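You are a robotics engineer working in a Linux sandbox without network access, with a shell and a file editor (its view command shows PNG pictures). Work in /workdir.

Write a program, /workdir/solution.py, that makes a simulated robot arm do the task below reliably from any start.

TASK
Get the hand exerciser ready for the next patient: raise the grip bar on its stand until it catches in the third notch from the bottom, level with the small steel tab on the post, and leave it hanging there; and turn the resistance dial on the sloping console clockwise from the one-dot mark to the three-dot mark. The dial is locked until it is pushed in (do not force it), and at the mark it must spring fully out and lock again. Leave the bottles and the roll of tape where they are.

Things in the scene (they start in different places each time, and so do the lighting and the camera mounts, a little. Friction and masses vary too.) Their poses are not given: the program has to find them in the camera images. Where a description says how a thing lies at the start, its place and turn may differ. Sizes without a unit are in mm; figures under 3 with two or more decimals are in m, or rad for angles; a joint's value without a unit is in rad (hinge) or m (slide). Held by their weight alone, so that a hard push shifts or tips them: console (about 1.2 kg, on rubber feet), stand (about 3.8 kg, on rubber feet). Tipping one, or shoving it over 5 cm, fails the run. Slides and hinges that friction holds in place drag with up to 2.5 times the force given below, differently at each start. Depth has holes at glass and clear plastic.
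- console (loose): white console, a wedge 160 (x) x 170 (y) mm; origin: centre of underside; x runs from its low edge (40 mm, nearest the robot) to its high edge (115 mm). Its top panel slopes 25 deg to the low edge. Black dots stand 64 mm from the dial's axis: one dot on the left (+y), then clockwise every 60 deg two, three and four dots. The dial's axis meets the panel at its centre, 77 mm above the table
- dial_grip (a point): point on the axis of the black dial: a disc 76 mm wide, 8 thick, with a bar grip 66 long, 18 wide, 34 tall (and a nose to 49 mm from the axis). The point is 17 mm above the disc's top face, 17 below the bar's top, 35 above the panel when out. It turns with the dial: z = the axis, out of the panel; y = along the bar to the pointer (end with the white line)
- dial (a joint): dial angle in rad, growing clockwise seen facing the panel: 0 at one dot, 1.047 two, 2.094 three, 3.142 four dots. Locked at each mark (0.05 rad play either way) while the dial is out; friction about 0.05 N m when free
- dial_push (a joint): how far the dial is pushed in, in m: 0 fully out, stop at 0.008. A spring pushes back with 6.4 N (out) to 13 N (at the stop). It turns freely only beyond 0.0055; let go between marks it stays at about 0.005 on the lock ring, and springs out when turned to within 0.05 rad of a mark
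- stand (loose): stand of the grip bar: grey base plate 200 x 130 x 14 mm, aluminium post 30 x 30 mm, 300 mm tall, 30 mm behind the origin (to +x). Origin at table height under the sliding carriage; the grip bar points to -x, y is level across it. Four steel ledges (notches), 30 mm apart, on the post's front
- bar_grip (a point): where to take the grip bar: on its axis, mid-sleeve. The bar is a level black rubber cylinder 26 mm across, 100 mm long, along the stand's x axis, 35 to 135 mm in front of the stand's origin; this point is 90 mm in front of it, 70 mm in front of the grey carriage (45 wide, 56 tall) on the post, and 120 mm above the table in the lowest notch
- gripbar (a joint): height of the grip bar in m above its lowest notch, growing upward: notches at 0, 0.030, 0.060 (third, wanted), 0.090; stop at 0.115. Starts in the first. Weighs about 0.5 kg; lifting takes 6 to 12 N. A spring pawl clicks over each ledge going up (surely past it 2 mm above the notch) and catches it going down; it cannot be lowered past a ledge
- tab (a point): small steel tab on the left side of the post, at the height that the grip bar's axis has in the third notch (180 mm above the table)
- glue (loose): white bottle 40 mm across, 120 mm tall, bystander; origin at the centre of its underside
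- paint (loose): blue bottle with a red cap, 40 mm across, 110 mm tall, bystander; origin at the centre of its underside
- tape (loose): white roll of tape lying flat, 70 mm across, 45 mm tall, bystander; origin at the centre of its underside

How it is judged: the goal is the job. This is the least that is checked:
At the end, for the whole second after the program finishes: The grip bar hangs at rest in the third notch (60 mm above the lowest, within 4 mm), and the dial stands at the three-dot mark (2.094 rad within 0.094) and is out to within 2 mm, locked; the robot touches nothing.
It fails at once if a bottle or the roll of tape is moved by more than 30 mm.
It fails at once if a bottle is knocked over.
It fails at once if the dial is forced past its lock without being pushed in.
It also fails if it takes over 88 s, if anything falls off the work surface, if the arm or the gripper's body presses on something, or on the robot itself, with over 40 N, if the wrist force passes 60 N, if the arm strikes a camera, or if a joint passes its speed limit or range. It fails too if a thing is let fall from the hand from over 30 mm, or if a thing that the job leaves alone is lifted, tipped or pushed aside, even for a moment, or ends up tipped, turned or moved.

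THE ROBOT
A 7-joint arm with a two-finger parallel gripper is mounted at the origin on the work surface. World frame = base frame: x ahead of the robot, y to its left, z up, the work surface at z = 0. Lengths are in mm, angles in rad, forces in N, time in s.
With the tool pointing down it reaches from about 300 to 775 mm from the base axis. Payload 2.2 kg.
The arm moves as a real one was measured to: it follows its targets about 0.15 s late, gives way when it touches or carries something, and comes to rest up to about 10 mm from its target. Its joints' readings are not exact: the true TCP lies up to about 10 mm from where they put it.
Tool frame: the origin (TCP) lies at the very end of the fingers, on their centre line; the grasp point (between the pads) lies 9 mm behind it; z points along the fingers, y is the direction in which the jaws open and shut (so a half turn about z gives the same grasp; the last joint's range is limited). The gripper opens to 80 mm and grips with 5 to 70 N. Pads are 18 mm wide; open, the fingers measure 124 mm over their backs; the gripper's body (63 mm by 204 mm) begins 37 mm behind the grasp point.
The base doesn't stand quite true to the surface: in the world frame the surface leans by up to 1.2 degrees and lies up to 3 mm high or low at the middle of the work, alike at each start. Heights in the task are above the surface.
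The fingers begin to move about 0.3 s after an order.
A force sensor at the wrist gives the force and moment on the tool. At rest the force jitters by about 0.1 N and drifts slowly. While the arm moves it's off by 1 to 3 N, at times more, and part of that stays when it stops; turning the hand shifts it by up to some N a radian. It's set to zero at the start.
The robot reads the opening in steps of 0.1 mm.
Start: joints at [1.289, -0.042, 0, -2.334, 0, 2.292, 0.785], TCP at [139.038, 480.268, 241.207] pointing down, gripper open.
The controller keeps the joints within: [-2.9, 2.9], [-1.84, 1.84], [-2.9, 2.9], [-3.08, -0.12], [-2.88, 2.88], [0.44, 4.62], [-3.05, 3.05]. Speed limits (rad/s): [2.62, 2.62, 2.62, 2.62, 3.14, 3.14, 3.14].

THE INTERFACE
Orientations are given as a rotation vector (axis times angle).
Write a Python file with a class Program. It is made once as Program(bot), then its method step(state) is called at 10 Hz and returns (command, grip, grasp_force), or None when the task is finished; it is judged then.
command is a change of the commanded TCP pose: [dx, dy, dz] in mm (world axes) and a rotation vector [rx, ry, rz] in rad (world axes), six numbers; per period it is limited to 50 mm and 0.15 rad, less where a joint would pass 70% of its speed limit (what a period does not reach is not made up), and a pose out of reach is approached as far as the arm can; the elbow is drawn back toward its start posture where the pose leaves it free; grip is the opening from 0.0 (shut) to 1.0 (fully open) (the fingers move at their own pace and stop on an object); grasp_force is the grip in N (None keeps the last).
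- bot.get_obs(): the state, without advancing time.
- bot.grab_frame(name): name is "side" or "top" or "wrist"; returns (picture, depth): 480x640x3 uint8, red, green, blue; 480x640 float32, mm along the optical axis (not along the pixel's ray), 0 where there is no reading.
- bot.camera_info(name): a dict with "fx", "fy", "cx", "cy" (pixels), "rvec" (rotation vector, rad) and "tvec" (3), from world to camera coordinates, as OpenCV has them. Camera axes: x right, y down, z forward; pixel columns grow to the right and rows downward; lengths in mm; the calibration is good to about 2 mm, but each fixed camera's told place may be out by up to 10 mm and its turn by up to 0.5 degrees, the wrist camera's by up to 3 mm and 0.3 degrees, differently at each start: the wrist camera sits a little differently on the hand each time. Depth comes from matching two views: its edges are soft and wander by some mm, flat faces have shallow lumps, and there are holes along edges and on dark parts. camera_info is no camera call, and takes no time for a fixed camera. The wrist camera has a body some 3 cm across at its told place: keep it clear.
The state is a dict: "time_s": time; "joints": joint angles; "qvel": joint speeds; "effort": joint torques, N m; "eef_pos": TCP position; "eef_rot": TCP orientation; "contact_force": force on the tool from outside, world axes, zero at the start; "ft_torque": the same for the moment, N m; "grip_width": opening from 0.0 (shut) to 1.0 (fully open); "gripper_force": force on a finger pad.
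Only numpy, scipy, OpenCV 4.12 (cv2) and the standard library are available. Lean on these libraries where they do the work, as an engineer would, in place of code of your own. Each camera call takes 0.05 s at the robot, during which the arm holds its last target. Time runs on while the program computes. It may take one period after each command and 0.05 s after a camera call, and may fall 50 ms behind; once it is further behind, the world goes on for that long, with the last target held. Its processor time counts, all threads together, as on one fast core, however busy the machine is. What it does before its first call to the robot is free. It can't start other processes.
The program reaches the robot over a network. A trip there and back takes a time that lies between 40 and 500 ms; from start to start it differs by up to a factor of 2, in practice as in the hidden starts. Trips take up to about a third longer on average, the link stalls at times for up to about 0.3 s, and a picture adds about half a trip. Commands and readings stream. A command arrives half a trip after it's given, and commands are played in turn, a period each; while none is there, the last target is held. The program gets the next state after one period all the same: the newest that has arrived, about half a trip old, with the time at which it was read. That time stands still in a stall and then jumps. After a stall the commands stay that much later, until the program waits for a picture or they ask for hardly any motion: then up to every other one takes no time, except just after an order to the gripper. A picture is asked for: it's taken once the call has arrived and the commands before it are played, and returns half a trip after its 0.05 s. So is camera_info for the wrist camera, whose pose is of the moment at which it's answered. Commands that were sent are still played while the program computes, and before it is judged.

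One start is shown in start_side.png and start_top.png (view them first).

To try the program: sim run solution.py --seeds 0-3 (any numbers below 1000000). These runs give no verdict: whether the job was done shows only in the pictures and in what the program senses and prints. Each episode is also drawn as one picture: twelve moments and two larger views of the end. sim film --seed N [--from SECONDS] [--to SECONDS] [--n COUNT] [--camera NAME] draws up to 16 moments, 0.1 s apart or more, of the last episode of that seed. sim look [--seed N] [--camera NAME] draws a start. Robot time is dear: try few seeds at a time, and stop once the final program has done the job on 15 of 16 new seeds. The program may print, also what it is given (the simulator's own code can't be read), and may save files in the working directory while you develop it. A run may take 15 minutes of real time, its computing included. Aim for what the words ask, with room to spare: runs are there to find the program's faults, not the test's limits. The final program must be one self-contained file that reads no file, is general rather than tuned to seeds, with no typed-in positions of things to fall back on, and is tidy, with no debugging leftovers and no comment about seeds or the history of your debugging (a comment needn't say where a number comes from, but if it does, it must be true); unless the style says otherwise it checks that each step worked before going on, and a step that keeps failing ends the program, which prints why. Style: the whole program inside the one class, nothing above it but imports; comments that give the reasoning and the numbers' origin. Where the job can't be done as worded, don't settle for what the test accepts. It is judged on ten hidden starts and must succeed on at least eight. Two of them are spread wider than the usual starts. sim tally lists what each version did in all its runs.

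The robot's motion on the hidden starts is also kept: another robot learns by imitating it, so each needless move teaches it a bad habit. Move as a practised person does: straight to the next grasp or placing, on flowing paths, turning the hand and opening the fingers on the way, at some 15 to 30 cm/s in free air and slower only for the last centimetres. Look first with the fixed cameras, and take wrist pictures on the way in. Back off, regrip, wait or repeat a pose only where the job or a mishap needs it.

View /workdir/start_side.png

View /workdir/start_top.png

```bash
cd /workdir; ls -la; sim --help; sim run --help; sim look --help; sim film --help; nproc; python3 -c "import numpy, scipy, cv2; print(numpy.__version__, scipy.__version__, cv2.__version__)"
```

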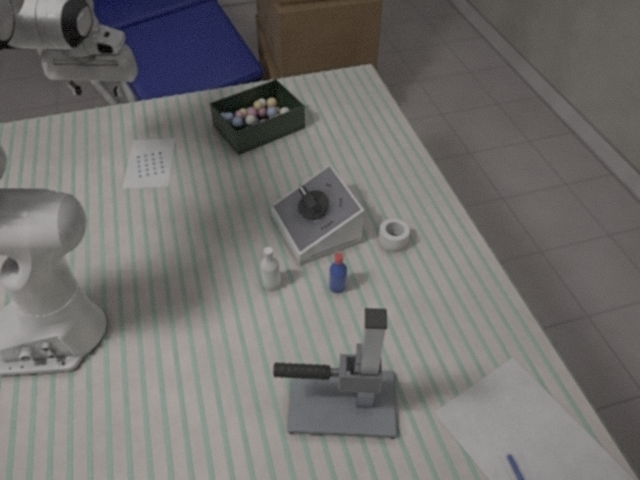

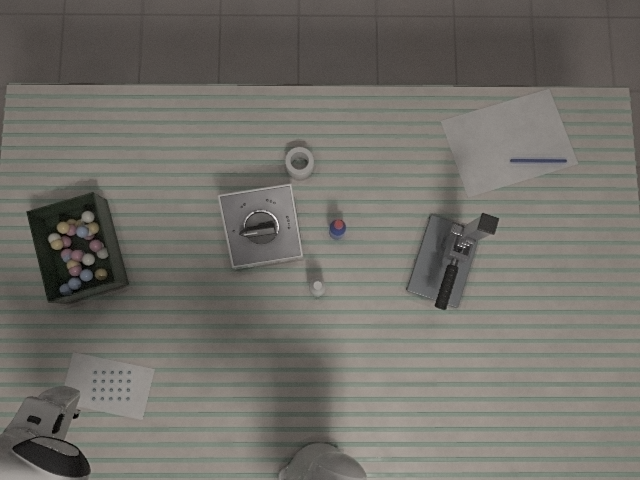

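```text
total 756
drwxr-xr-x  3 agent agent   4096 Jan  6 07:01 .
drwxr-xr-x 23 root  root    4096 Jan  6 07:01 ..
drwxr-xr-x  2 agent agent   4096 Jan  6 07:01 pics
-rw-r--r--  1 agent agent 386341 Jan  1  1970 start_side.png
-rw-r--r--  1 agent agent 369789 Jan  1  1970 start_top.png
usage: sim [-h] {run,look,film,tally} ...

positional arguments:
  {run,look,film,tally}

options:
  -h, --help            show this help message and exit
usage: sim run [-h] [--seeds SEEDS] [--film] program

positional arguments:
  program

options:
  -h, --help     show this help message and exit
  --seeds SEEDS
  --film
usage: sim look [-h] [--seed SEED] [--camera CAMERA]

options:
  -h, --help       show this help message and exit
  --seed SEED
  --camera CAMERA
usage: sim film [-h] [--seed SEED] [--from START] [--to STOP] [--n N]
                [--camera CAMERA]

options:
  -h, --help       show this help message and exit
  --seed SEED
  --from START
  --to STOP
  --n N
  --camera CAMERA
4
2.3.5 1.16.1 4.12.0
```

```bash
cd /workdir; for s in 1 2 3 4 5 6; do sim look --seed $s --camera top; done; sim look --seed 1 --camera wrist; sim look --seed 1; ls pics; sim tally
```

```text
picture: /workdir/pics/look_1.png
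picture: /workdir/pics/look_2.png
picture: /workdir/pics/look_3.png
picture: /workdir/pics/look_4.png
picture: /workdir/pics/look_5.png
picture: /workdir/pics/look_6.png
picture: /workdir/pics/look_7.png
picture: /workdir/pics/look_8.png
look_1.png
look_2.png
look_3.png
look_4.png
look_5.png
look_6.png
look_7.png
look_8.png
no runs yet
```

```bash
cd /workdir; python3 -c "
import cv2,numpy as np
I=[cv2.imread(f'pics/look_{i}.png') for i in range(1,9)]
print([i.shape for i in I])
I=[cv2.resize(i,(640,480)) for i in I]
cv2.imwrite('m.png',np.vstack([np.hstack(I[0:3]),np.hstack(I[3:6]),np.hstack(I[6:8]+[I[0]*0])]))"
```

View /workdir/m.png

```text
[(480, 640, 3), (480, 640, 3), (480, 640, 3), (480, 640, 3), (480, 640, 3), (480, 640, 3), (480, 640, 3), (480, 640, 3)]
```

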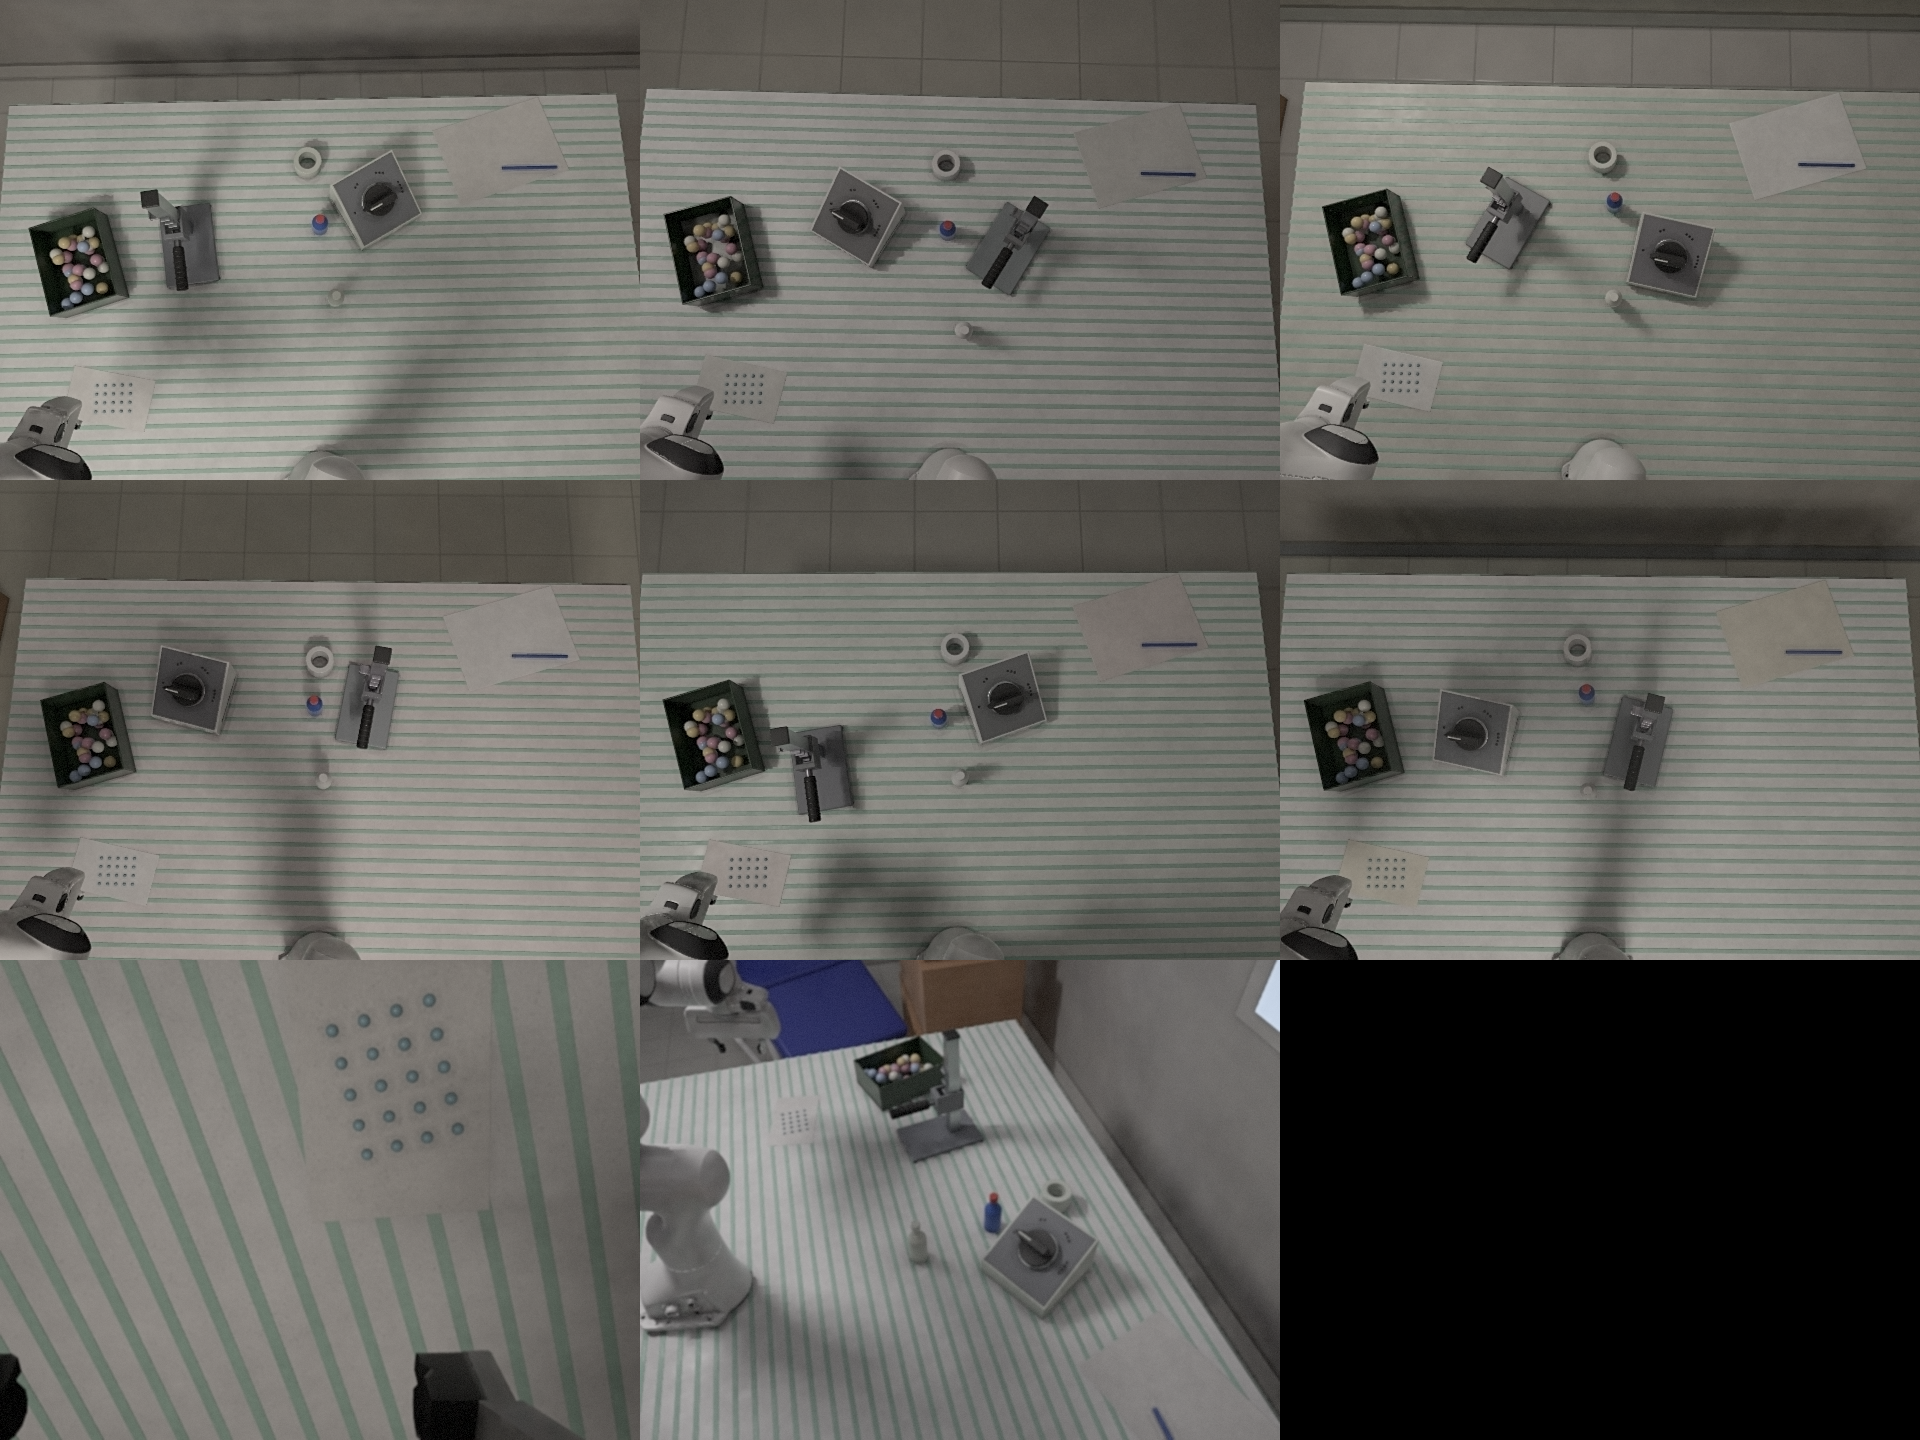

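```bash
cd /workdir; mkdir -p data; cat > probe.py <<'E'
import numpy as np, pickle, glob, time
class Program:
    def __init__(s,bot):
        s.bot=bot; d={}
        d['obs']=bot.get_obs()
        for n in ('top','side','wrist'):
            d[n]=bot.grab_frame(n)+(bot.camera_info(n),)
            print(n,bot.get_obs()['time_s'])
        k=len(glob.glob('/workdir/data/s_*.pkl'))
        pickle.dump(d,open('/workdir/data/s_%d.pkl'%time.time_ns(),'wb'))
        print(d['obs']); print([d[n][2] for n in ('top','side','wrist')])
    def step(s,st):
        return None
E
time sim run probe.py --seeds 0-7; ls data
```

```text
seed 0: ran (1.75 s)
  peaks (forces smoothed over 0.04 s; joint_speed as a share of its limit): {'wrist_N': 0.04, 'joint_speed': 0.0}
  printed:
    top 0.1083
    side 0.2417
    wrist 0.425
    {'time_s': 0.0, 'joints': array([ 1.28888982e+00, -4.27120008e-02,  1.19149834e-04, -2.33682417e+00,
           -4.41726394e-08,  2.29238741e+00,  7.85418992e-01]), 'qvel': array([-0.00328434, -0.00150972, -0.00281963, -0.00101823,  0.00126086,
            0.00472267,  0.00045511]), 'effort': array([  0.3354925 , -26.83380047,   0.32785754,  21.1934496 ,
             0.46360511,   2.38800781,   0.03892231]), 'eef_pos': array([138.76183425, 479.32935933, 240.5666904 ]), 'eef_rot': array([ 2.51057012e+00,  1.88682321e+00, -2.16019141e-03]), 'contact_force': array([0., 0., 0.]), 'ft_torque': array([-0.00152784, -0.00098826, -0.00229811]), 'gripper_force': 0.0, 'grip_width': 0.9991801242236025}
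    [{'fx': 518.0925528314513, 'fy': 518.0925528314513, 'cx': 318.33813031649936, 'cy': 247.35826588502408, 'rvec': array([ 2.12464322, -2.1453855 ,  0.18997726]), 'tvec': array([  -6.48895468,  544.73052616, 1174.12861342])}, {'fx': 547.1006496836363, 'fy': 547.1006496836363, 'cx': 317.7109310299065, 'cy': 232.64876673960958, 'rvec': array([ 2.39614481, -0.29720716,  0.13460051]), 'tvec': array([-515.39883409,  167.30559994, 1138.73013061])}, {'fx': 526.7993793903497, 'fy': 526.7993793903497, 'cx': 331.3494663829841, 'cy': 242.924229230327, 'rvec': array([-2.79359526,  0.39711055,  0.06374045]), 'tvec': array([-21.91020445, 430.95042447, 496.10595014])}]
seed 1: ran (1.88 s)
  peaks (forces smoothed over 0.04 s; joint_speed as a share of its limit): {'wrist_N': 0.04, 'joint_speed': 0.0}
  printed:
    top 0.125
    side 0.3
    wrist 0.55
    {'time_s': 0.0, 'joints': array([ 1.28890202e+00, -4.27008168e-02,  1.02130844e-04, -2.33683631e+00,
            3.40319141e-06,  2.29241969e+00,  7.85394870e-01]), 'qvel': array([-0.00280321, -0.00028782,  0.00345765,  0.00182811,  0.00167386,
            0.00222523,  0.00139773]), 'effort': array([  0.33840557, -26.81212452,   0.33827797,  21.2192524 ,
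             0.48291377,   2.39633289,   0.03858293]), 'eef_pos': array([138.76400879, 479.3298187 , 240.55871359]), 'eef_rot': array([ 2.51056047e+00,  1.88684944e+00, -2.15211488e-03]), 'contact_force': array([0., 0., 0.]), 'ft_torque': array([ 0.0022678 , -0.00518863,  0.00153511]), 'gripper_force': 0.0, 'grip_width': 0.9991801242236025}
    [{'fx': 518.0925528314513, 'fy': 518.0925528314513, 'cx': 318.33813031649936, 'cy': 247.35826588502408, 'rvec': array([ 2.10543001, -2.14787796,  0.19097601]), 'tvec': array([  18.91870142,  535.81015942, 1190.53665782])}, {'fx': 547.1006496836363, 'fy': 547.1006496836363, 'cx': 317.7109310299065, 'cy': 232.64876673960958, 'rvec': array([ 2.40225067, -0.34191574,  0.11921478]), 'tvec': array([-507.22310661,  190.48616395, 1142.29139342])}, {'fx': 526.7993793903497, 'fy': 526.7993793903497, 'cx': 331.3494663829841, 'cy': 242.924229230327, 'rvec': array([-2.79359541,  0.39711062,  0.06374051]), 'tvec': array([-21.91414085, 430.95064851, 496.10365885])}]
seed 2: ran (1.77 s)
  peaks (forces smoothed over 0.04 s; joint_speed as a share of its limit): {'wrist_N': 0.04, 'joint_speed': 0.0}
  printed:
    top 0.1083
    side 0.25
    wrist 0.45
    {'time_s': 0.0, 'joints': array([ 1.28891845e+00, -4.27003991e-02,  1.09979699e-04, -2.33682530e+00,
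           -9.87402110e-06,  2.29242948e+00,  7.85403003e-01]), 'qvel': array([ 0.00205687,  0.00102493,  0.001877  , -0.00341688,  0.0012677 ,
            0.00054642,  0.00038068]), 'effort': array([ 3.35101460e-01, -2.68320206e+01,  3.05881537e-01,  2.11932132e+01,
            4.69543468e-01,  2.38947892e+00,  1.54763411e-02]), 'eef_pos': array([138.75561016, 479.33916383, 240.56409793]), 'eef_rot': array([ 2.51054018e+00,  1.88688313e+00, -2.11679344e-03]), 'contact_force': array([0., 0., 0.]), 'ft_torque': array([ 0.00057114,  0.00297967, -0.00162284]), 'gripper_force': 0.0, 'grip_width': 0.9991801242236025}
    [{'fx': 518.0925528314513, 'fy': 518.0925528314513, 'cx': 318.33813031649936, 'cy': 247.35826588502408, 'rvec': array([ 2.15933503, -2.12473085,  0.22159875]), 'tvec': array([ -19.30400423,  548.70712861, 1199.41913416])}, {'fx': 547.1006496836363, 'fy': 547.1006496836363, 'cx': 317.7109310299065, 'cy': 232.64876673960958, 'rvec': array([ 2.42464086, -0.32521649,  0.15306571]), 'tvec': array([-531.38819905,  176.48109497, 1148.07710222])}, {'fx': 526.7993793903497, 'fy': 526.7993793903497, 'cx': 331.3494663829841, 'cy': 242.924229230327, 'rvec': array([-2.7935953 ,  0.39711035,  0.0637405 ]), 'tvec': array([-21.9216922 , 430.95506823, 496.10358864])}]
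seed 3: ran (1.9 s)
  peaks (forces smoothed over 0.04 s; joint_speed as a share of its limit): {'wrist_N': 0.04, 'joint_speed': 0.0}
  printed:
    top 0.1333
    side 0.3083
    wrist 0.5583
    {'time_s': 0.0, 'joints': array([ 1.28890661e+00, -4.27025949e-02,  9.77908263e-05, -2.33682669e+00,
            1.98279280e-05,  2.29241326e+00,  7.85406851e-01]), 'qvel': array([ 3.39432532e-04,  1.67428730e-03, -7.44045470e-04, -2.65082261e-03,
           -3.26335422e-04, -2.27414544e-03, -4.83895479e-05]), 'effort': array([  0.3571082 , -26.82276421,   0.31719831,  21.17341754,
             0.46897993,   2.40206019,   0.04310679]), 'eef_pos': array([138.76294654, 479.33295293, 240.56317587]), 'eef_rot': array([ 2.51059215e+00,  1.88682888e+00, -2.15767367e-03]), 'contact_force': array([0., 0., 0.]), 'ft_torque': array([-0.00150932, -0.00209823, -0.00320856]), 'gripper_force': 0.0, 'grip_width': 0.9991801242236025}
    [{'fx': 518.0925528314513, 'fy': 518.0925528314513, 'cx': 318.33813031649936, 'cy': 247.35826588502408, 'rvec': array([ 2.17021408, -2.12002713,  0.15358833]), 'tvec': array([2.29218670e-01, 5.22652560e+02, 1.21471855e+03])}, {'fx': 547.1006496836363, 'fy': 547.1006496836363, 'cx': 317.7109310299065, 'cy': 232.64876673960958, 'rvec': array([ 2.40905377, -0.31742651,  0.15123526]), 'tvec': array([-507.73419021,  172.79958934, 1119.67613104])}, {'fx': 526.7993793903497, 'fy': 526.7993793903497, 'cx': 331.3494663829841, 'cy': 242.924229230327, 'rvec': array([-2.79359545,  0.39711012,  0.06374026]), 'tvec': array([-21.91376484, 430.9511756 , 496.10450603])}]
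seed 4: ran (1.77 s)
  peaks (forces smoothed over 0.04 s; joint_speed as a share of its limit): {'wrist_N': 0.04, 'joint_speed': 0.0}
  printed:
    top 0.1083
    side 0.2417
    wrist 0.45
    {'time_s': 0.0, 'joints': array([ 1.28890490e+00, -4.27003030e-02,  1.06533613e-04, -2.33681691e+00,
            5.94885479e-06,  2.29241243e+00,  7.85380369e-01]), 'qvel': array([-9.45430596e-04, -1.60815777e-03, -1.60524255e-03, -2.42261191e-04,
            9.35553269e-04, -9.31295688e-04, -5.69203083e-05]), 'effort': array([ 3.42880253e-01, -2.68495630e+01,  3.09277217e-01,  2.11971883e+01,
            4.59119272e-01,  2.41801487e+00,  1.02253439e-02]), 'eef_pos': array([138.76204372, 479.33699746, 240.56616773]), 'eef_rot': array([ 2.51054822e+00,  1.88687970e+00, -2.13914952e-03]), 'contact_force': array([0., 0., 0.]), 'ft_torque': array([ 0.00595963, -0.00428045,  0.00639996]), 'gripper_force': 0.0, 'grip_width': 0.9991801242236025}
    [{'fx': 518.0925528314513, 'fy': 518.0925528314513, 'cx': 318.33813031649936, 'cy': 247.35826588502408, 'rvec': array([ 2.13040144, -2.11244552,  0.1817181 ]), 'tvec': array([   5.27690626,  540.1013889 , 1191.03419257])}, {'fx': 547.1006496836363, 'fy': 547.1006496836363, 'cx': 317.7109310299065, 'cy': 232.64876673960958, 'rvec': array([ 2.41462874, -0.23867723,  0.10455606]), 'tvec': array([-495.61349607,  145.8064915 , 1188.89518078])}, {'fx': 526.7993793903497, 'fy': 526.7993793903497, 'cx': 331.3494663829841, 'cy': 242.924229230327, 'rvec': array([-2.7935953 ,  0.39711035,  0.0637405 ]), 'tvec': array([-21.91340961, 430.9495348 , 496.10314527])}]
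seed 5: ran (1.75 s)
  peaks (forces smoothed over 0.04 s; joint_speed as a share of its limit): {'wrist_N': 0.04, 'joint_speed': 0.0}
  printed:
    top 0.1083
    side 0.2417
    wrist 0.425
    {'time_s': 0.0, 'joints': array([ 1.28890753e+00, -4.27132430e-02,  1.03360416e-04, -2.33684530e+00,
            8.26712084e-06,  2.29239709e+00,  7.85376673e-01]), 'qvel': array([-0.00160794, -0.00306361,  0.00090577, -0.00106952,  0.00112394,
           -0.00442191, -0.00196453]), 'effort': array([  0.35192124, -26.85482776,   0.32914357,  21.16344023,
             0.45520779,   2.38409573,   0.04776794]), 'eef_pos': array([138.75819897, 479.32368448, 240.55906904]), 'eef_rot': array([ 2.51053307e+00,  1.88687151e+00, -2.17955821e-03]), 'contact_force': array([0., 0., 0.]), 'ft_torque': array([-0.00050366,  0.00134813,  0.00216107]), 'gripper_force': 0.0, 'grip_width': 0.9991801242236025}
    [{'fx': 518.0925528314513, 'fy': 518.0925528314513, 'cx': 318.33813031649936, 'cy': 247.35826588502408, 'rvec': array([ 2.12535766, -2.1623763 ,  0.20421754]), 'tvec': array([-1.31601473e-01,  5.31676036e+02,  1.18595594e+03])}, {'fx': 547.1006496836363, 'fy': 547.1006496836363, 'cx': 317.7109310299065, 'cy': 232.64876673960958, 'rvec': array([ 2.38680057, -0.34730172,  0.12830253]), 'tvec': array([-497.12262841,  207.6681125 , 1147.15834383])}, {'fx': 526.7993793903497, 'fy': 526.7993793903497, 'cx': 331.3494663829841, 'cy': 242.924229230327, 'rvec': array([-2.79359526,  0.39711055,  0.06374045]), 'tvec': array([-21.91922487, 430.95489771, 496.10493163])}]
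seed 6: ran (1.72 s)
  peaks (forces smoothed over 0.04 s; joint_speed as a share of its limit): {'wrist_N': 0.04, 'joint_speed': 0.0}
  printed:
    top 0.1
    side 0.225
    wrist 0.4
    {'time_s': 0.0, 'joints': array([ 1.28888872e+00, -4.27152474e-02,  1.02919630e-04, -2.33683193e+00,
           -1.39296503e-05,  2.29242738e+00,  7.85397787e-01]), 'qvel': array([ 2.22756658e-04, -1.86572802e-03, -1.14468844e-03,  1.10600727e-06,
            3.43325585e-04, -1.13231191e-03,  2.54665750e-04]), 'effort': array([ 3.61262515e-01, -2.68132478e+01,  3.28782601e-01,  2.11973381e+01,
            4.45629743e-01,  2.40058973e+00,  2.34491971e-02]), 'eef_pos': array([138.77312299, 479.3322037 , 240.5684748 ]), 'eef_rot': array([ 2.51056864e+00,  1.88684779e+00, -2.10655898e-03]), 'contact_force': array([0., 0., 0.]), 'ft_torque': array([0.0026219 , 0.00095414, 0.00121606]), 'gripper_force': 0.0, 'grip_width': 0.9991801242236025}
    [{'fx': 518.0925528314513, 'fy': 518.0925528314513, 'cx': 318.33813031649936, 'cy': 247.35826588502408, 'rvec': array([ 2.15984734, -2.12793104,  0.17739506]), 'tvec': array([ -22.54209651,  544.10594435, 1193.22614931])}, {'fx': 547.1006496836363, 'fy': 547.1006496836363, 'cx': 317.7109310299065, 'cy': 232.64876673960958, 'rvec': array([ 2.40151965, -0.24629533,  0.14664786]), 'tvec': array([-513.51306536,  162.07529702, 1150.96347219])}, {'fx': 526.7993793903497, 'fy': 526.7993793903497, 'cx': 331.3494663829841, 'cy': 242.924229230327, 'rvec': array([-2.79359538,  0.39711023,  0.06374016]), 'tvec': array([-21.91382731, 430.95031264, 496.10370177])}]
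seed 7: ran (1.82 s)
  peaks (forces smoothed over 0.04 s; joint_speed as a share of its limit): {'wrist_N': 0.04, 'joint_speed': 0.0}
  printed:
    top 0.1167
    side 0.2667
    wrist 0.4833
    {'time_s': 0.0, 'joints': array([ 1.28889319e+00, -4.26998868e-02,  1.00319415e-04, -2.33684999e+00,
            6.04723198e-06,  2.29240105e+00,  7.85397146e-01]), 'qvel': array([ 0.0001548 ,  0.00014173,  0.0026053 , -0.00290386,  0.0008861 ,
            0.00101497, -0.00128902]), 'effort': array([  0.37996941, -26.84705082,   0.29273214,  21.21739687,
             0.45752553,   2.36470395,   0.04051545]), 'eef_pos': array([138.766104 , 479.3190045, 240.550735 ]), 'eef_rot': array([ 2.51055964e+00,  1.88682001e+00, -2.19578940e-03]), 'contact_force': array([0., 0., 0.]), 'ft_torque': array([-0.00320049,  0.00214332,  0.00580638]), 'gripper_force': 0.0, 'grip_width': 0.9991801242236025}
    [{'fx': 518.0925528314513, 'fy': 518.0925528314513, 'cx': 318.33813031649936, 'cy': 247.35826588502408, 'rvec': array([ 2.15092279, -2.08561016,  0.18839075]), 'tvec': array([  -3.03357821,  538.15327525, 1172.58218387])}, {'fx': 547.1006496836363, 'fy': 547.1006496836363, 'cx': 317.7109310299065, 'cy': 232.64876673960958, 'rvec': array([ 2.39729085, -0.32658318,  0.11477231]), 'tvec': array([-485.59656166,  183.38078318, 1164.30369419])}, {'fx': 526.7993793903497, 'fy': 526.7993793903497, 'cx': 331.3494663829841, 'cy': 242.924229230327, 'rvec': array([-2.79359542,  0.39711022,  0.06374019]), 'tvec': array([-21.91608522, 430.948095  , 496.10010723])}]
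8 run
s_1799218952777148962.pkl
s_1799218952975602808.pkl
s_1799218953228047865.pkl
s_1799218953826484803.pkl
s_1799218959857283076.pkl
s_1799218959886140424.pkl
s_1799218960381239486.pkl
s_1799218962000485413.pkl

real	0m16.648s
user	0m0.060s
sys	0m0.004s
```

```bash
cd /workdir; cat > util.py <<'E'
import numpy as np, cv2, pickle, glob
from scipy.spatial.transform import Rotation as Rot
def cloud(depth,info):
    v,u=np.mgrid[:480,:640]
    P=np.stack([(u-info['cx'])/info['fx']*depth,(v-info['cy'])/info['fy']*depth,depth],-1)
    R=Rot.from_rotvec(info['rvec']).as_matrix()
    W=(P-info['tvec'])@R
    W[depth==0]=np.nan
    return W
def load(): return [pickle.load(open(f,'rb')) for f in sorted(glob.glob('data/s_*.pkl'))]
def col(z,a,b):
    im=cv2.applyColorMap(np.clip(np.nan_to_num((z-a)/(b-a))*255,0,255).astype(np.uint8),cv2.COLORMAP_TURBO); im[np.isnan(z)]=0; return im
E
python3 -c "
from util import *
D=load()
rows=[]
for d in D[:2]:
  for n in ('top','side'):
    im,dep,info=d[n]; W=cloud(dep,info)
    rows.append(np.hstack([im[...,::-1],col(W[...,2],-10,200),col(W[...,2],-15,15)]))
    R=Rot.from_rotvec(info['rvec']).as_matrix(); print(n,-R.T@info['tvec'])
cv2.imwrite('m.png',np.vstack(rows))
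d=D[0]; info=d['wrist'][2];R=Rot.from_rotvec(info['rvec']).as_matrix(); c=-R.T@info['tvec']
E=Rot.from_rotvec(d['obs']['eef_rot']).as_matrix()
print(E, E.T@(c-d['obs']['eef_pos']), E.T@R.T)
"
```

View /workdir/m.png

```text
top [ 314.26246152    9.31963203 1267.27275184]
side [ 325.44652024 -727.02544408  981.78839479]
top [ 341.63631951    7.85598047 1277.47008742]
side [ 305.38267056 -713.30349615  969.1583417 ]
[[ 2.78077377e-01  9.60558560e-01 -4.75393425e-04]
 [ 9.60557145e-01 -2.78077783e-01 -1.64863321e-03]
 [-1.71580509e-03  1.80504810e-06 -9.99998528e-01]] [ 66.73323641  22.01848696 -93.5977061 ] [[-5.23944486e-04 -9.49036495e-01 -3.15165761e-01]
 [ 9.99999699e-01 -6.77346626e-04  3.77205757e-04]
 [-5.71458494e-04 -3.15165468e-01  9.49036565e-01]]
```

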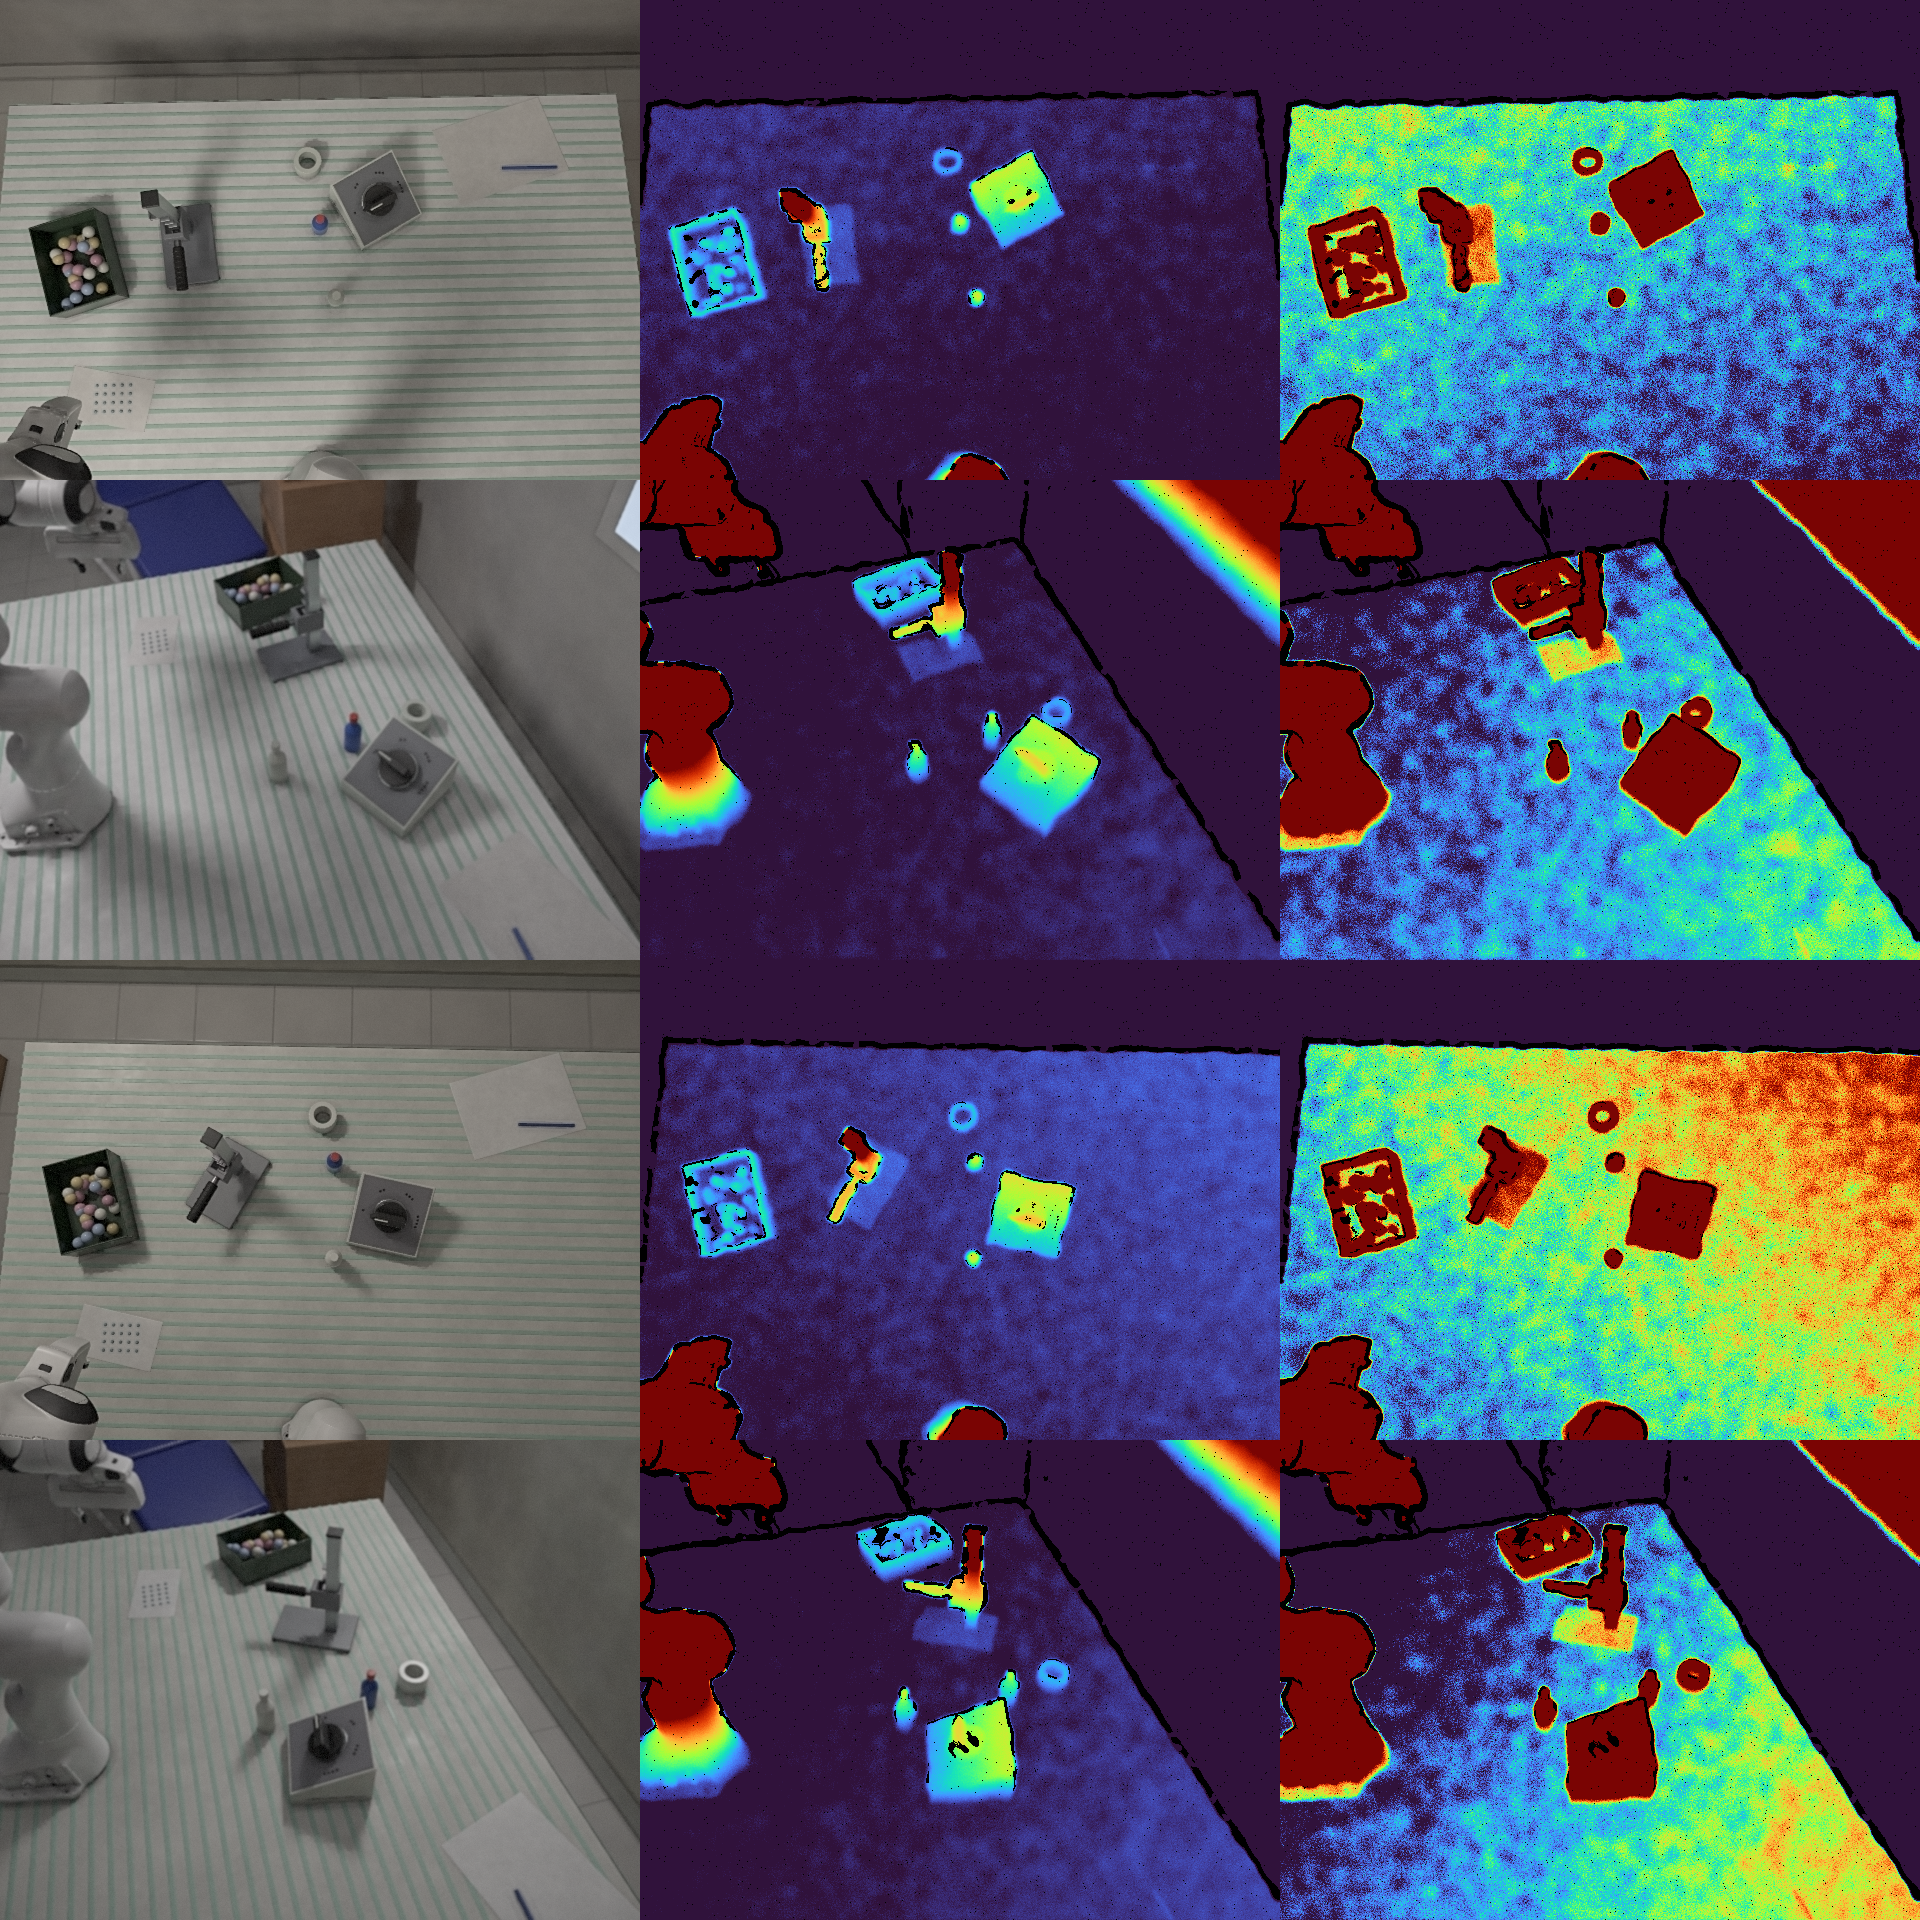

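```bash
cd /workdir; cat > coarse.py <<'E'
from util import *
import time
def fit_plane(P,tols):
    keep=np.ones(len(P),bool)
    for tol in tols:
        c=P[keep].mean(0); n=np.linalg.eigh(np.cov(P[keep].T))[1][:,0]; n*=np.sign(n[2])
        keep=np.abs((P-c)@n)<tol
    return c,n,keep
def coarse(d,name='top'):
    im,dep,info=d[name]; W=cloud(dep,info)
    S=W[::4,::4].reshape(-1,3); S=S[(np.abs(S[:,2])<30)&(np.hypot(S[:,0],S[:,1])<900)]
    c,n,_=fit_plane(S,(12,6,6))
    H=(W-c)@n
    return W,H,c,n
if __name__=='__main__':
  rows=[]
  for d in load():
    r=[]
    for name in('top','side'):
        W,H,c,n=coarse(d,name); print(name,n.round(4),(c[2]-(n[:2]@(np.array([500,0])-c[:2]))/n[2]).round(1),end=' ')
        ok=np.isfinite(H)&(H>-20)
        g=np.full((300,500),np.nan); P=W[ok]; h=H[ok]; o=np.argsort(h)
        i=((800-P[o,0])/2).astype(int); j=((500-P[o,1])/2).astype(int); k=(i>=0)&(i<300)&(j>=0)&(j<500)
        g[i[k],j[k]]=h[o][k]; r.append(col(g,-10,200))
    print(); rows.append(np.hstack(r))
  cv2.imwrite('m.png',np.hstack([np.vstack(rows[:4]),np.vstack(rows[4:])]))
E
python3 coarse.py
```

View /workdir/m.png

```text
top [-0.0106 -0.0035  0.9999] -7.4 side [-0.009   0.0051  0.9999] -9.0 
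top [-0.0115  0.0097  0.9999] -0.2 side [-0.0152  0.012   0.9998] -8.2 
top [-0.0163  0.0024  0.9999] -0.6 side [-1.990e-02  4.000e-04  9.998e-01] -1.0 
top [-0.0114  0.0026  0.9999] 5.5 side [-5.7e-03  1.0e-04  1.0e+00] -2.8 
top [-0.0118  0.0034  0.9999] -6.7 side [-0.0148 -0.0012  0.9999] 0.5 
top [-0.01    0.0034  0.9999] -9.3 side [-8.8e-03 -7.0e-04  1.0e+00] -7.5 
top [-0.0137  0.0106  0.9999] 3.8 side [-0.0185  0.005   0.9998] -1.5 
top [-0.0191  0.0047  0.9998] 1.3 side [-0.0122  0.0039  0.9999] -5.3
```

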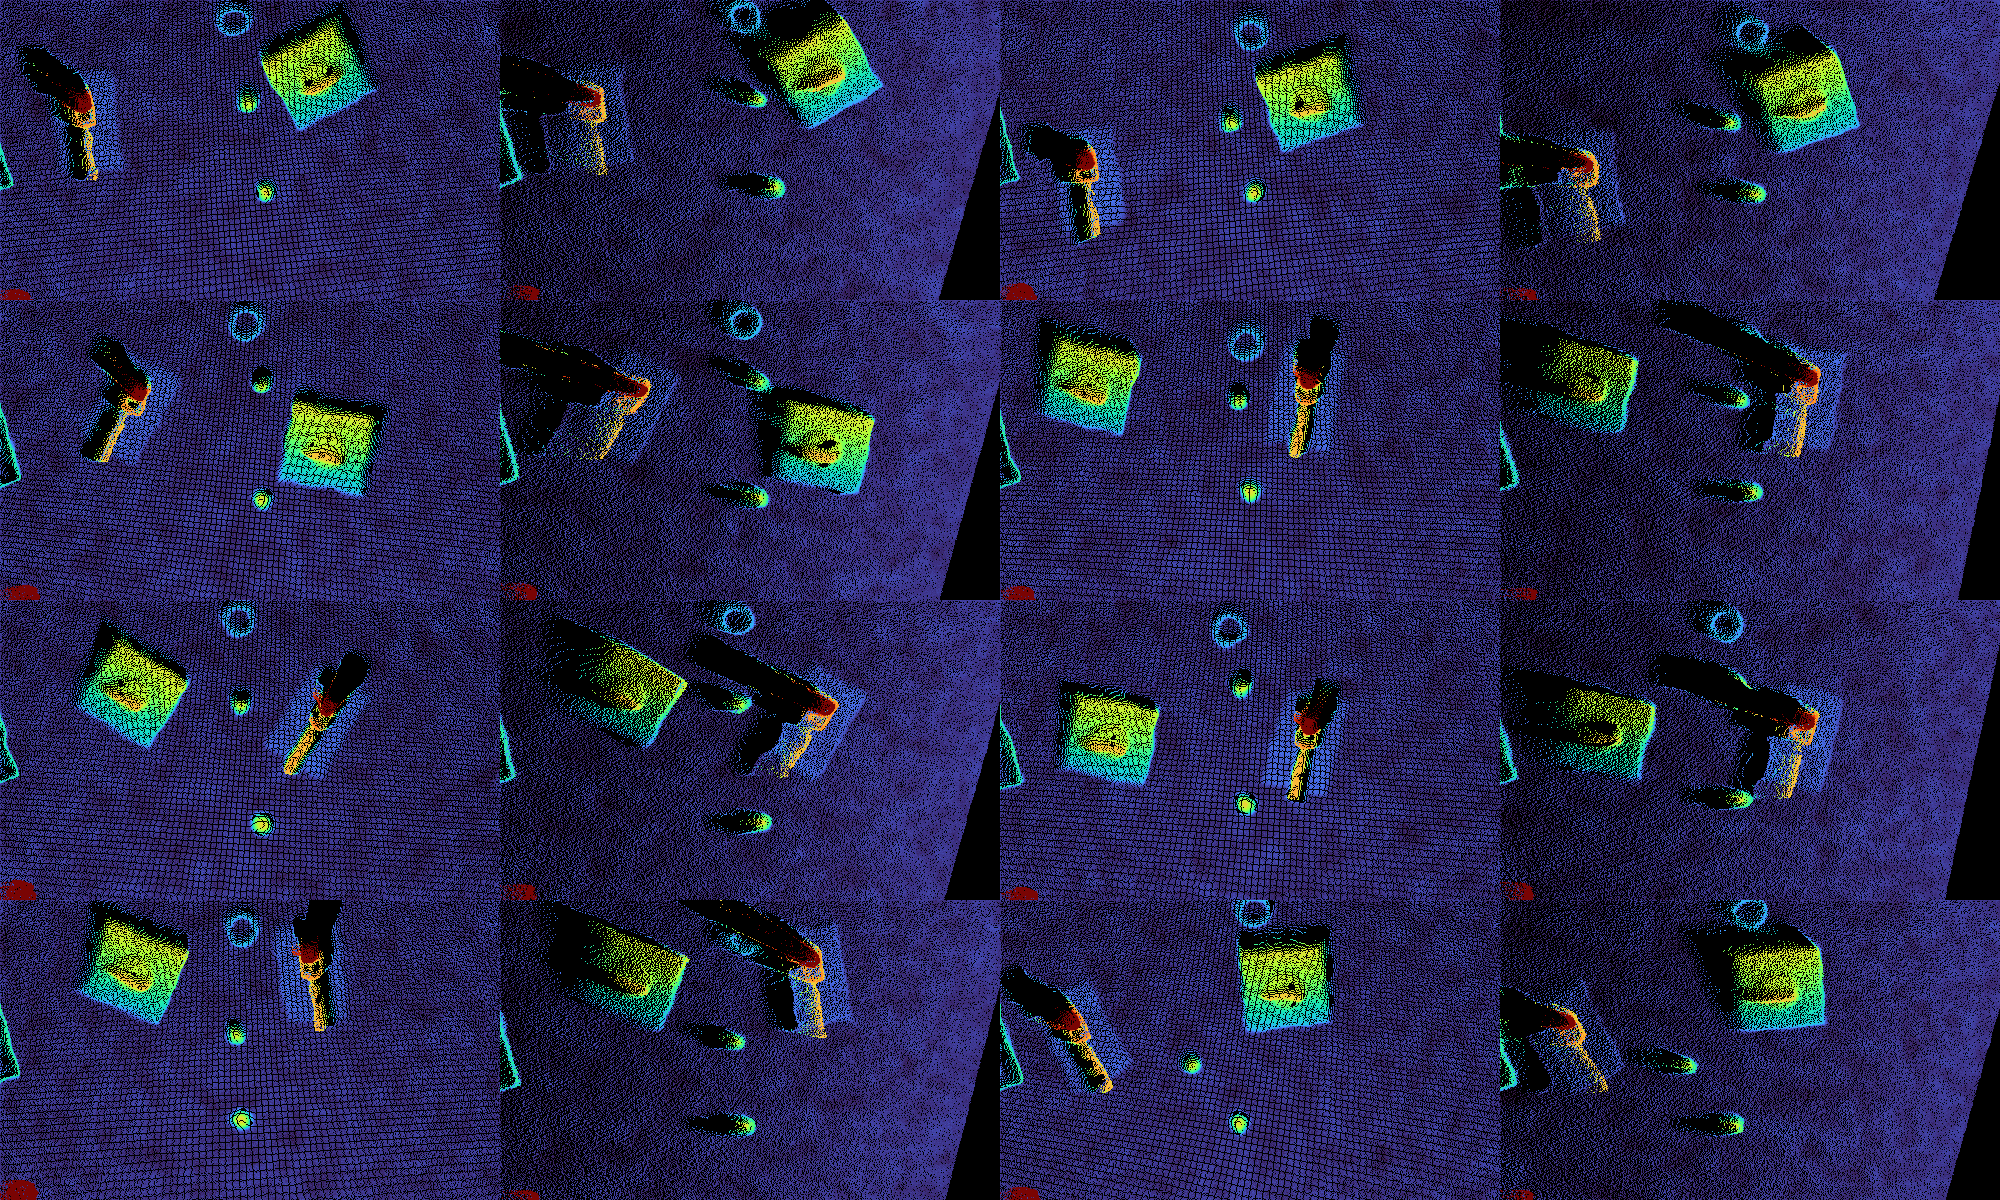

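```bash
cd /workdir; cat > exp1.py <<'E'
import numpy as np, cv2, pickle, time
from scipy.spatial.transform import Rotation as Rot
class Program:
    def __init__(self,bot):
        self.bot=bot; self.log=[]; self.pics=[]
        self.job=self.run()
    @staticmethod
    def fit_plane(P,tols):
        keep=np.ones(len(P),bool)
        for tol in tols:
            c=P[keep].mean(0); n=np.linalg.eigh(np.cov(P[keep].T))[1][:,0]; n*=np.sign(n[2])
            keep=np.abs((P-c)@n)<tol
        return c,n
    def survey(self,im,dep,info):
        v,u=np.mgrid[:480:2,:640:2]
        R=Rot.from_rotvec(info['rvec']).as_matrix(); eye=-R.T@info['tvec']
        rays=np.stack([(u-info['cx'])/info['fx'],(v-info['cy'])/info['fy'],np.ones(u.shape)],-1)@R
        dep=cv2.medianBlur(dep,3)[::2,::2]
        W=eye+rays*dep[...,None]; ok=dep>0
        S=W[ok&(np.abs(W[...,2])<30)&(np.hypot(W[...,0],W[...,1])<900)][::5]
        c,up=self.fit_plane(S,(12,6,6))
        H=np.where(ok,(W-c)@up,-1e3)
        grey=im.max(2)[::2,::2].astype(float); white=np.median(grey[np.abs(H)<6])
        # post
        n,lab=cv2.connectedComponents((H>200).astype(np.uint8))
        best=None
        for k in range(1,n):
            m=lab==k; top=np.percentile(H[m],90)
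            P=W[m&(H>top-25)]
            if len(P)<8 or abs(top-300)>25 or np.ptp(P[:,:2],axis=0).max()>80: continue
            if best is None or len(P)>len(best): best=P
        post=np.median(best,0); post=post-up*((post-c)@up)
        at=lambda h: eye+rays*((h-(eye-c)@up)/(rays@up))[...,None]
        B=at(120)-post; r=np.hypot(B[...,0],B[...,1])
        m=(r>70)&(r<160)&(grey<0.4*white)&((H>85)|~ok)
        a=np.arctan2(-B[m][:,1],-B[m][:,0])
        mode=a[np.argmax((np.abs(a[:,None]-a)<0.12).sum(1))]
        yaw=a[np.abs(a-mode)<0.25].mean()
        # console
        G=cv2.GaussianBlur(W.astype(np.float32),(0,0),1.5)
        N=np.cross(np.gradient(G,axis=0),np.gradient(G,axis=1)); N/=np.linalg.norm(N,axis=2,keepdims=True)+1e-9
        slope=np.degrees(np.arccos(np.abs(N@up).clip(0,1)))
        m=((np.abs(slope-25)<10)&(H>35)&(H<120)&(grey>0.4*white)).astype(np.uint8)
        n,lab,st,_=cv2.connectedComponentsWithStats(cv2.morphologyEx(m,cv2.MORPH_OPEN,np.ones((2,2),np.uint8)))
        o=np.argsort(-st[1:,4])+1; print('areas',st[o[:4],4])
        pc,pn=self.fit_plane(W[lab==o[0]],(6,4,4))
        on=(np.abs((W-pc)@pn)<5)&(H>30)&(H<120)
        n,l2=cv2.connectedComponents(on.astype(np.uint8)); on=l2==np.bincount(l2[(lab==o[0])&on]).argmax()
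        down=pn-up*(pn@up); cyaw=np.arctan2(-down[1],-down[0])
        ax=np.array([np.cos(cyaw),np.sin(cyaw),0]); ay=np.array([-ax[1],ax[0],0])
        P=W[on]; my=np.percentile(P@ay,[2,98]).mean()
        mid=pc+ay*(my-pc@ay); s=np.cross(ay,pn); mid=mid+s*(77.5-(mid-c)@up)/(s@up)
        print('post',post.round(),round(np.degrees(yaw),1),'panel',mid.round(),round(np.degrees(cyaw),1),np.degrees(np.arccos(pn@up)).round(1),np.ptp(np.percentile(P@ay,[2,98])))
        return up,post,yaw,mid,cyaw
    def frame(self,yaw,tilt):
        return Rot.from_euler('ZY',[yaw,-tilt])
    def go(self,p,R,T,grip):
        p0,R0=self.p.copy(),self.R; rv=(R*R0.inv()).as_rotvec(); n=int(T*10)
        for k in range(1,n+1):
            s=k/n; s=s*s*(3-2*s)
            yield p0+(p-p0)*s+np.array([0,0,self.arc*4*s*(1-s)]),Rot.from_rotvec(rv*s)*R0,grip
    def pic(self,tag):
        a=self.bot.get_obs(); f=self.bot.grab_frame('wrist'); b=self.bot.get_obs(); i=self.bot.camera_info('wrist'); c=self.bot.get_obs()
        self.pics.append((tag,f,a,b,i,c))
    def run(self):
        self.top=self.bot.grab_frame('top')+(self.bot.camera_info('top'),)
        self.w0=self.bot.camera_info('wrist'); self.o0=self.bot.get_obs()
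        up,post,yaw,mid,cyaw=self.sv=self.survey(*self.top)
        flip=Rot.from_euler('x',np.pi)
        Rb=self.frame(yaw,np.radians(20))*flip
        pb=post+up*120-130*np.array([np.cos(yaw),np.sin(yaw),0])
        Rd=self.frame(cyaw,np.radians(25))*Rot.from_euler('z',np.pi/2)*flip
        pd=mid-35*Rd.apply([0,0,1])
        L=[('bar',pb,Rb),('dial',pd,Rd)]; L.sort(key=lambda t:-t[1][1])
        self.arc=20
        for tag,p,R in L:
            z=R.apply([0,0,1])
            if self.arc>20:
                yield from self.go(self.p+np.array([-60,0,150]),self.R,1.2,0.65)
            yield from self.go(p-75*z,R,3,0.65)
            self.pic(tag+'0')
            self.arc=0
            yield from self.go(self.p,R,1,0.65)
            self.pic(tag+'1')
            yield from self.go(p-45*z,R,1,0.65)
            yield from self.go(self.p,R,.5,0.65)
            self.pic(tag+'2')
            for d in ([0,10,0],[0,-10,0],[10,0,0],[-10,0,0]):
                yield from self.go(self.p+d,R,1,0.65)
            self.arc=21
    def step(self,st):
        self.st=st
        if not self.log: self.p=st['eef_pos'].copy(); self.R=Rot.from_rotvec(st['eef_rot'])
        try: p,R,g=next(self.job)
        except StopIteration:
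            pickle.dump(dict(log=self.log,pics=self.pics,top=self.top,w0=self.w0,o0=self.o0,sv=self.sv),open('/workdir/data/e1_%d.pkl'%self.sv[1][1],'wb')); return None
        cmd=np.r_[p-self.p,(R*self.R.inv()).as_rotvec()]; self.p,self.R=p,R
        self.log.append((st,p,R.as_rotvec()))
        return cmd,g,30
E
python3 -c "
from util import *
import exp1,time
for d in load():
  t=time.time(); exp1.Program(None).survey(*d['top']); print(time.time()-t)
"
```

```text
areas [337  16]
post [594. 334.  -5.] 7.0 panel [ 641. -134.   71.] 27.4 24.9 154.53756407214314
0.09301924705505371
areas [160  94  72  11]
post [617. 218.  -1.] -30.1 panel [ 499. -153.   79.] -10.4 25.5 153.83101339377254
0.06779670715332031
areas [174 174  27   8]
post [ 589. -154.    1.] -31.0 panel [611. 236.  78.] -33.2 26.3 157.32697164348866
0.06009960174560547
areas [479  14   6   4]
post [ 691. -119.    8.] 8.1 panel [650. 229.  84.] -20.2 24.8 157.84564398381747
0.05655956268310547
areas [283  76  19   6]
post [482. 325.  -8.] 5.2 panel [ 593. -117.   72.] 18.1 24.5 153.48279382947715
0.053084611892700195
areas [159  70  63  15]
post [ 642. -118.   -8.] -10.7 panel [624. 320.  68.] -15.4 25.9 158.75161190407175
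0.0465390682220459
areas [318  13   6   4]
post [ 553. -120.    6.] -13.9 panel [517. 277.  79.] -10.3 24.8 153.73117731432046
0.04867911338806152
areas [228  72  25  10]
post [560. 357.   1.] 28.3 panel [613. -71.  81.] 3.7 23.0 151.67903843971231
0.048500776290893555
```

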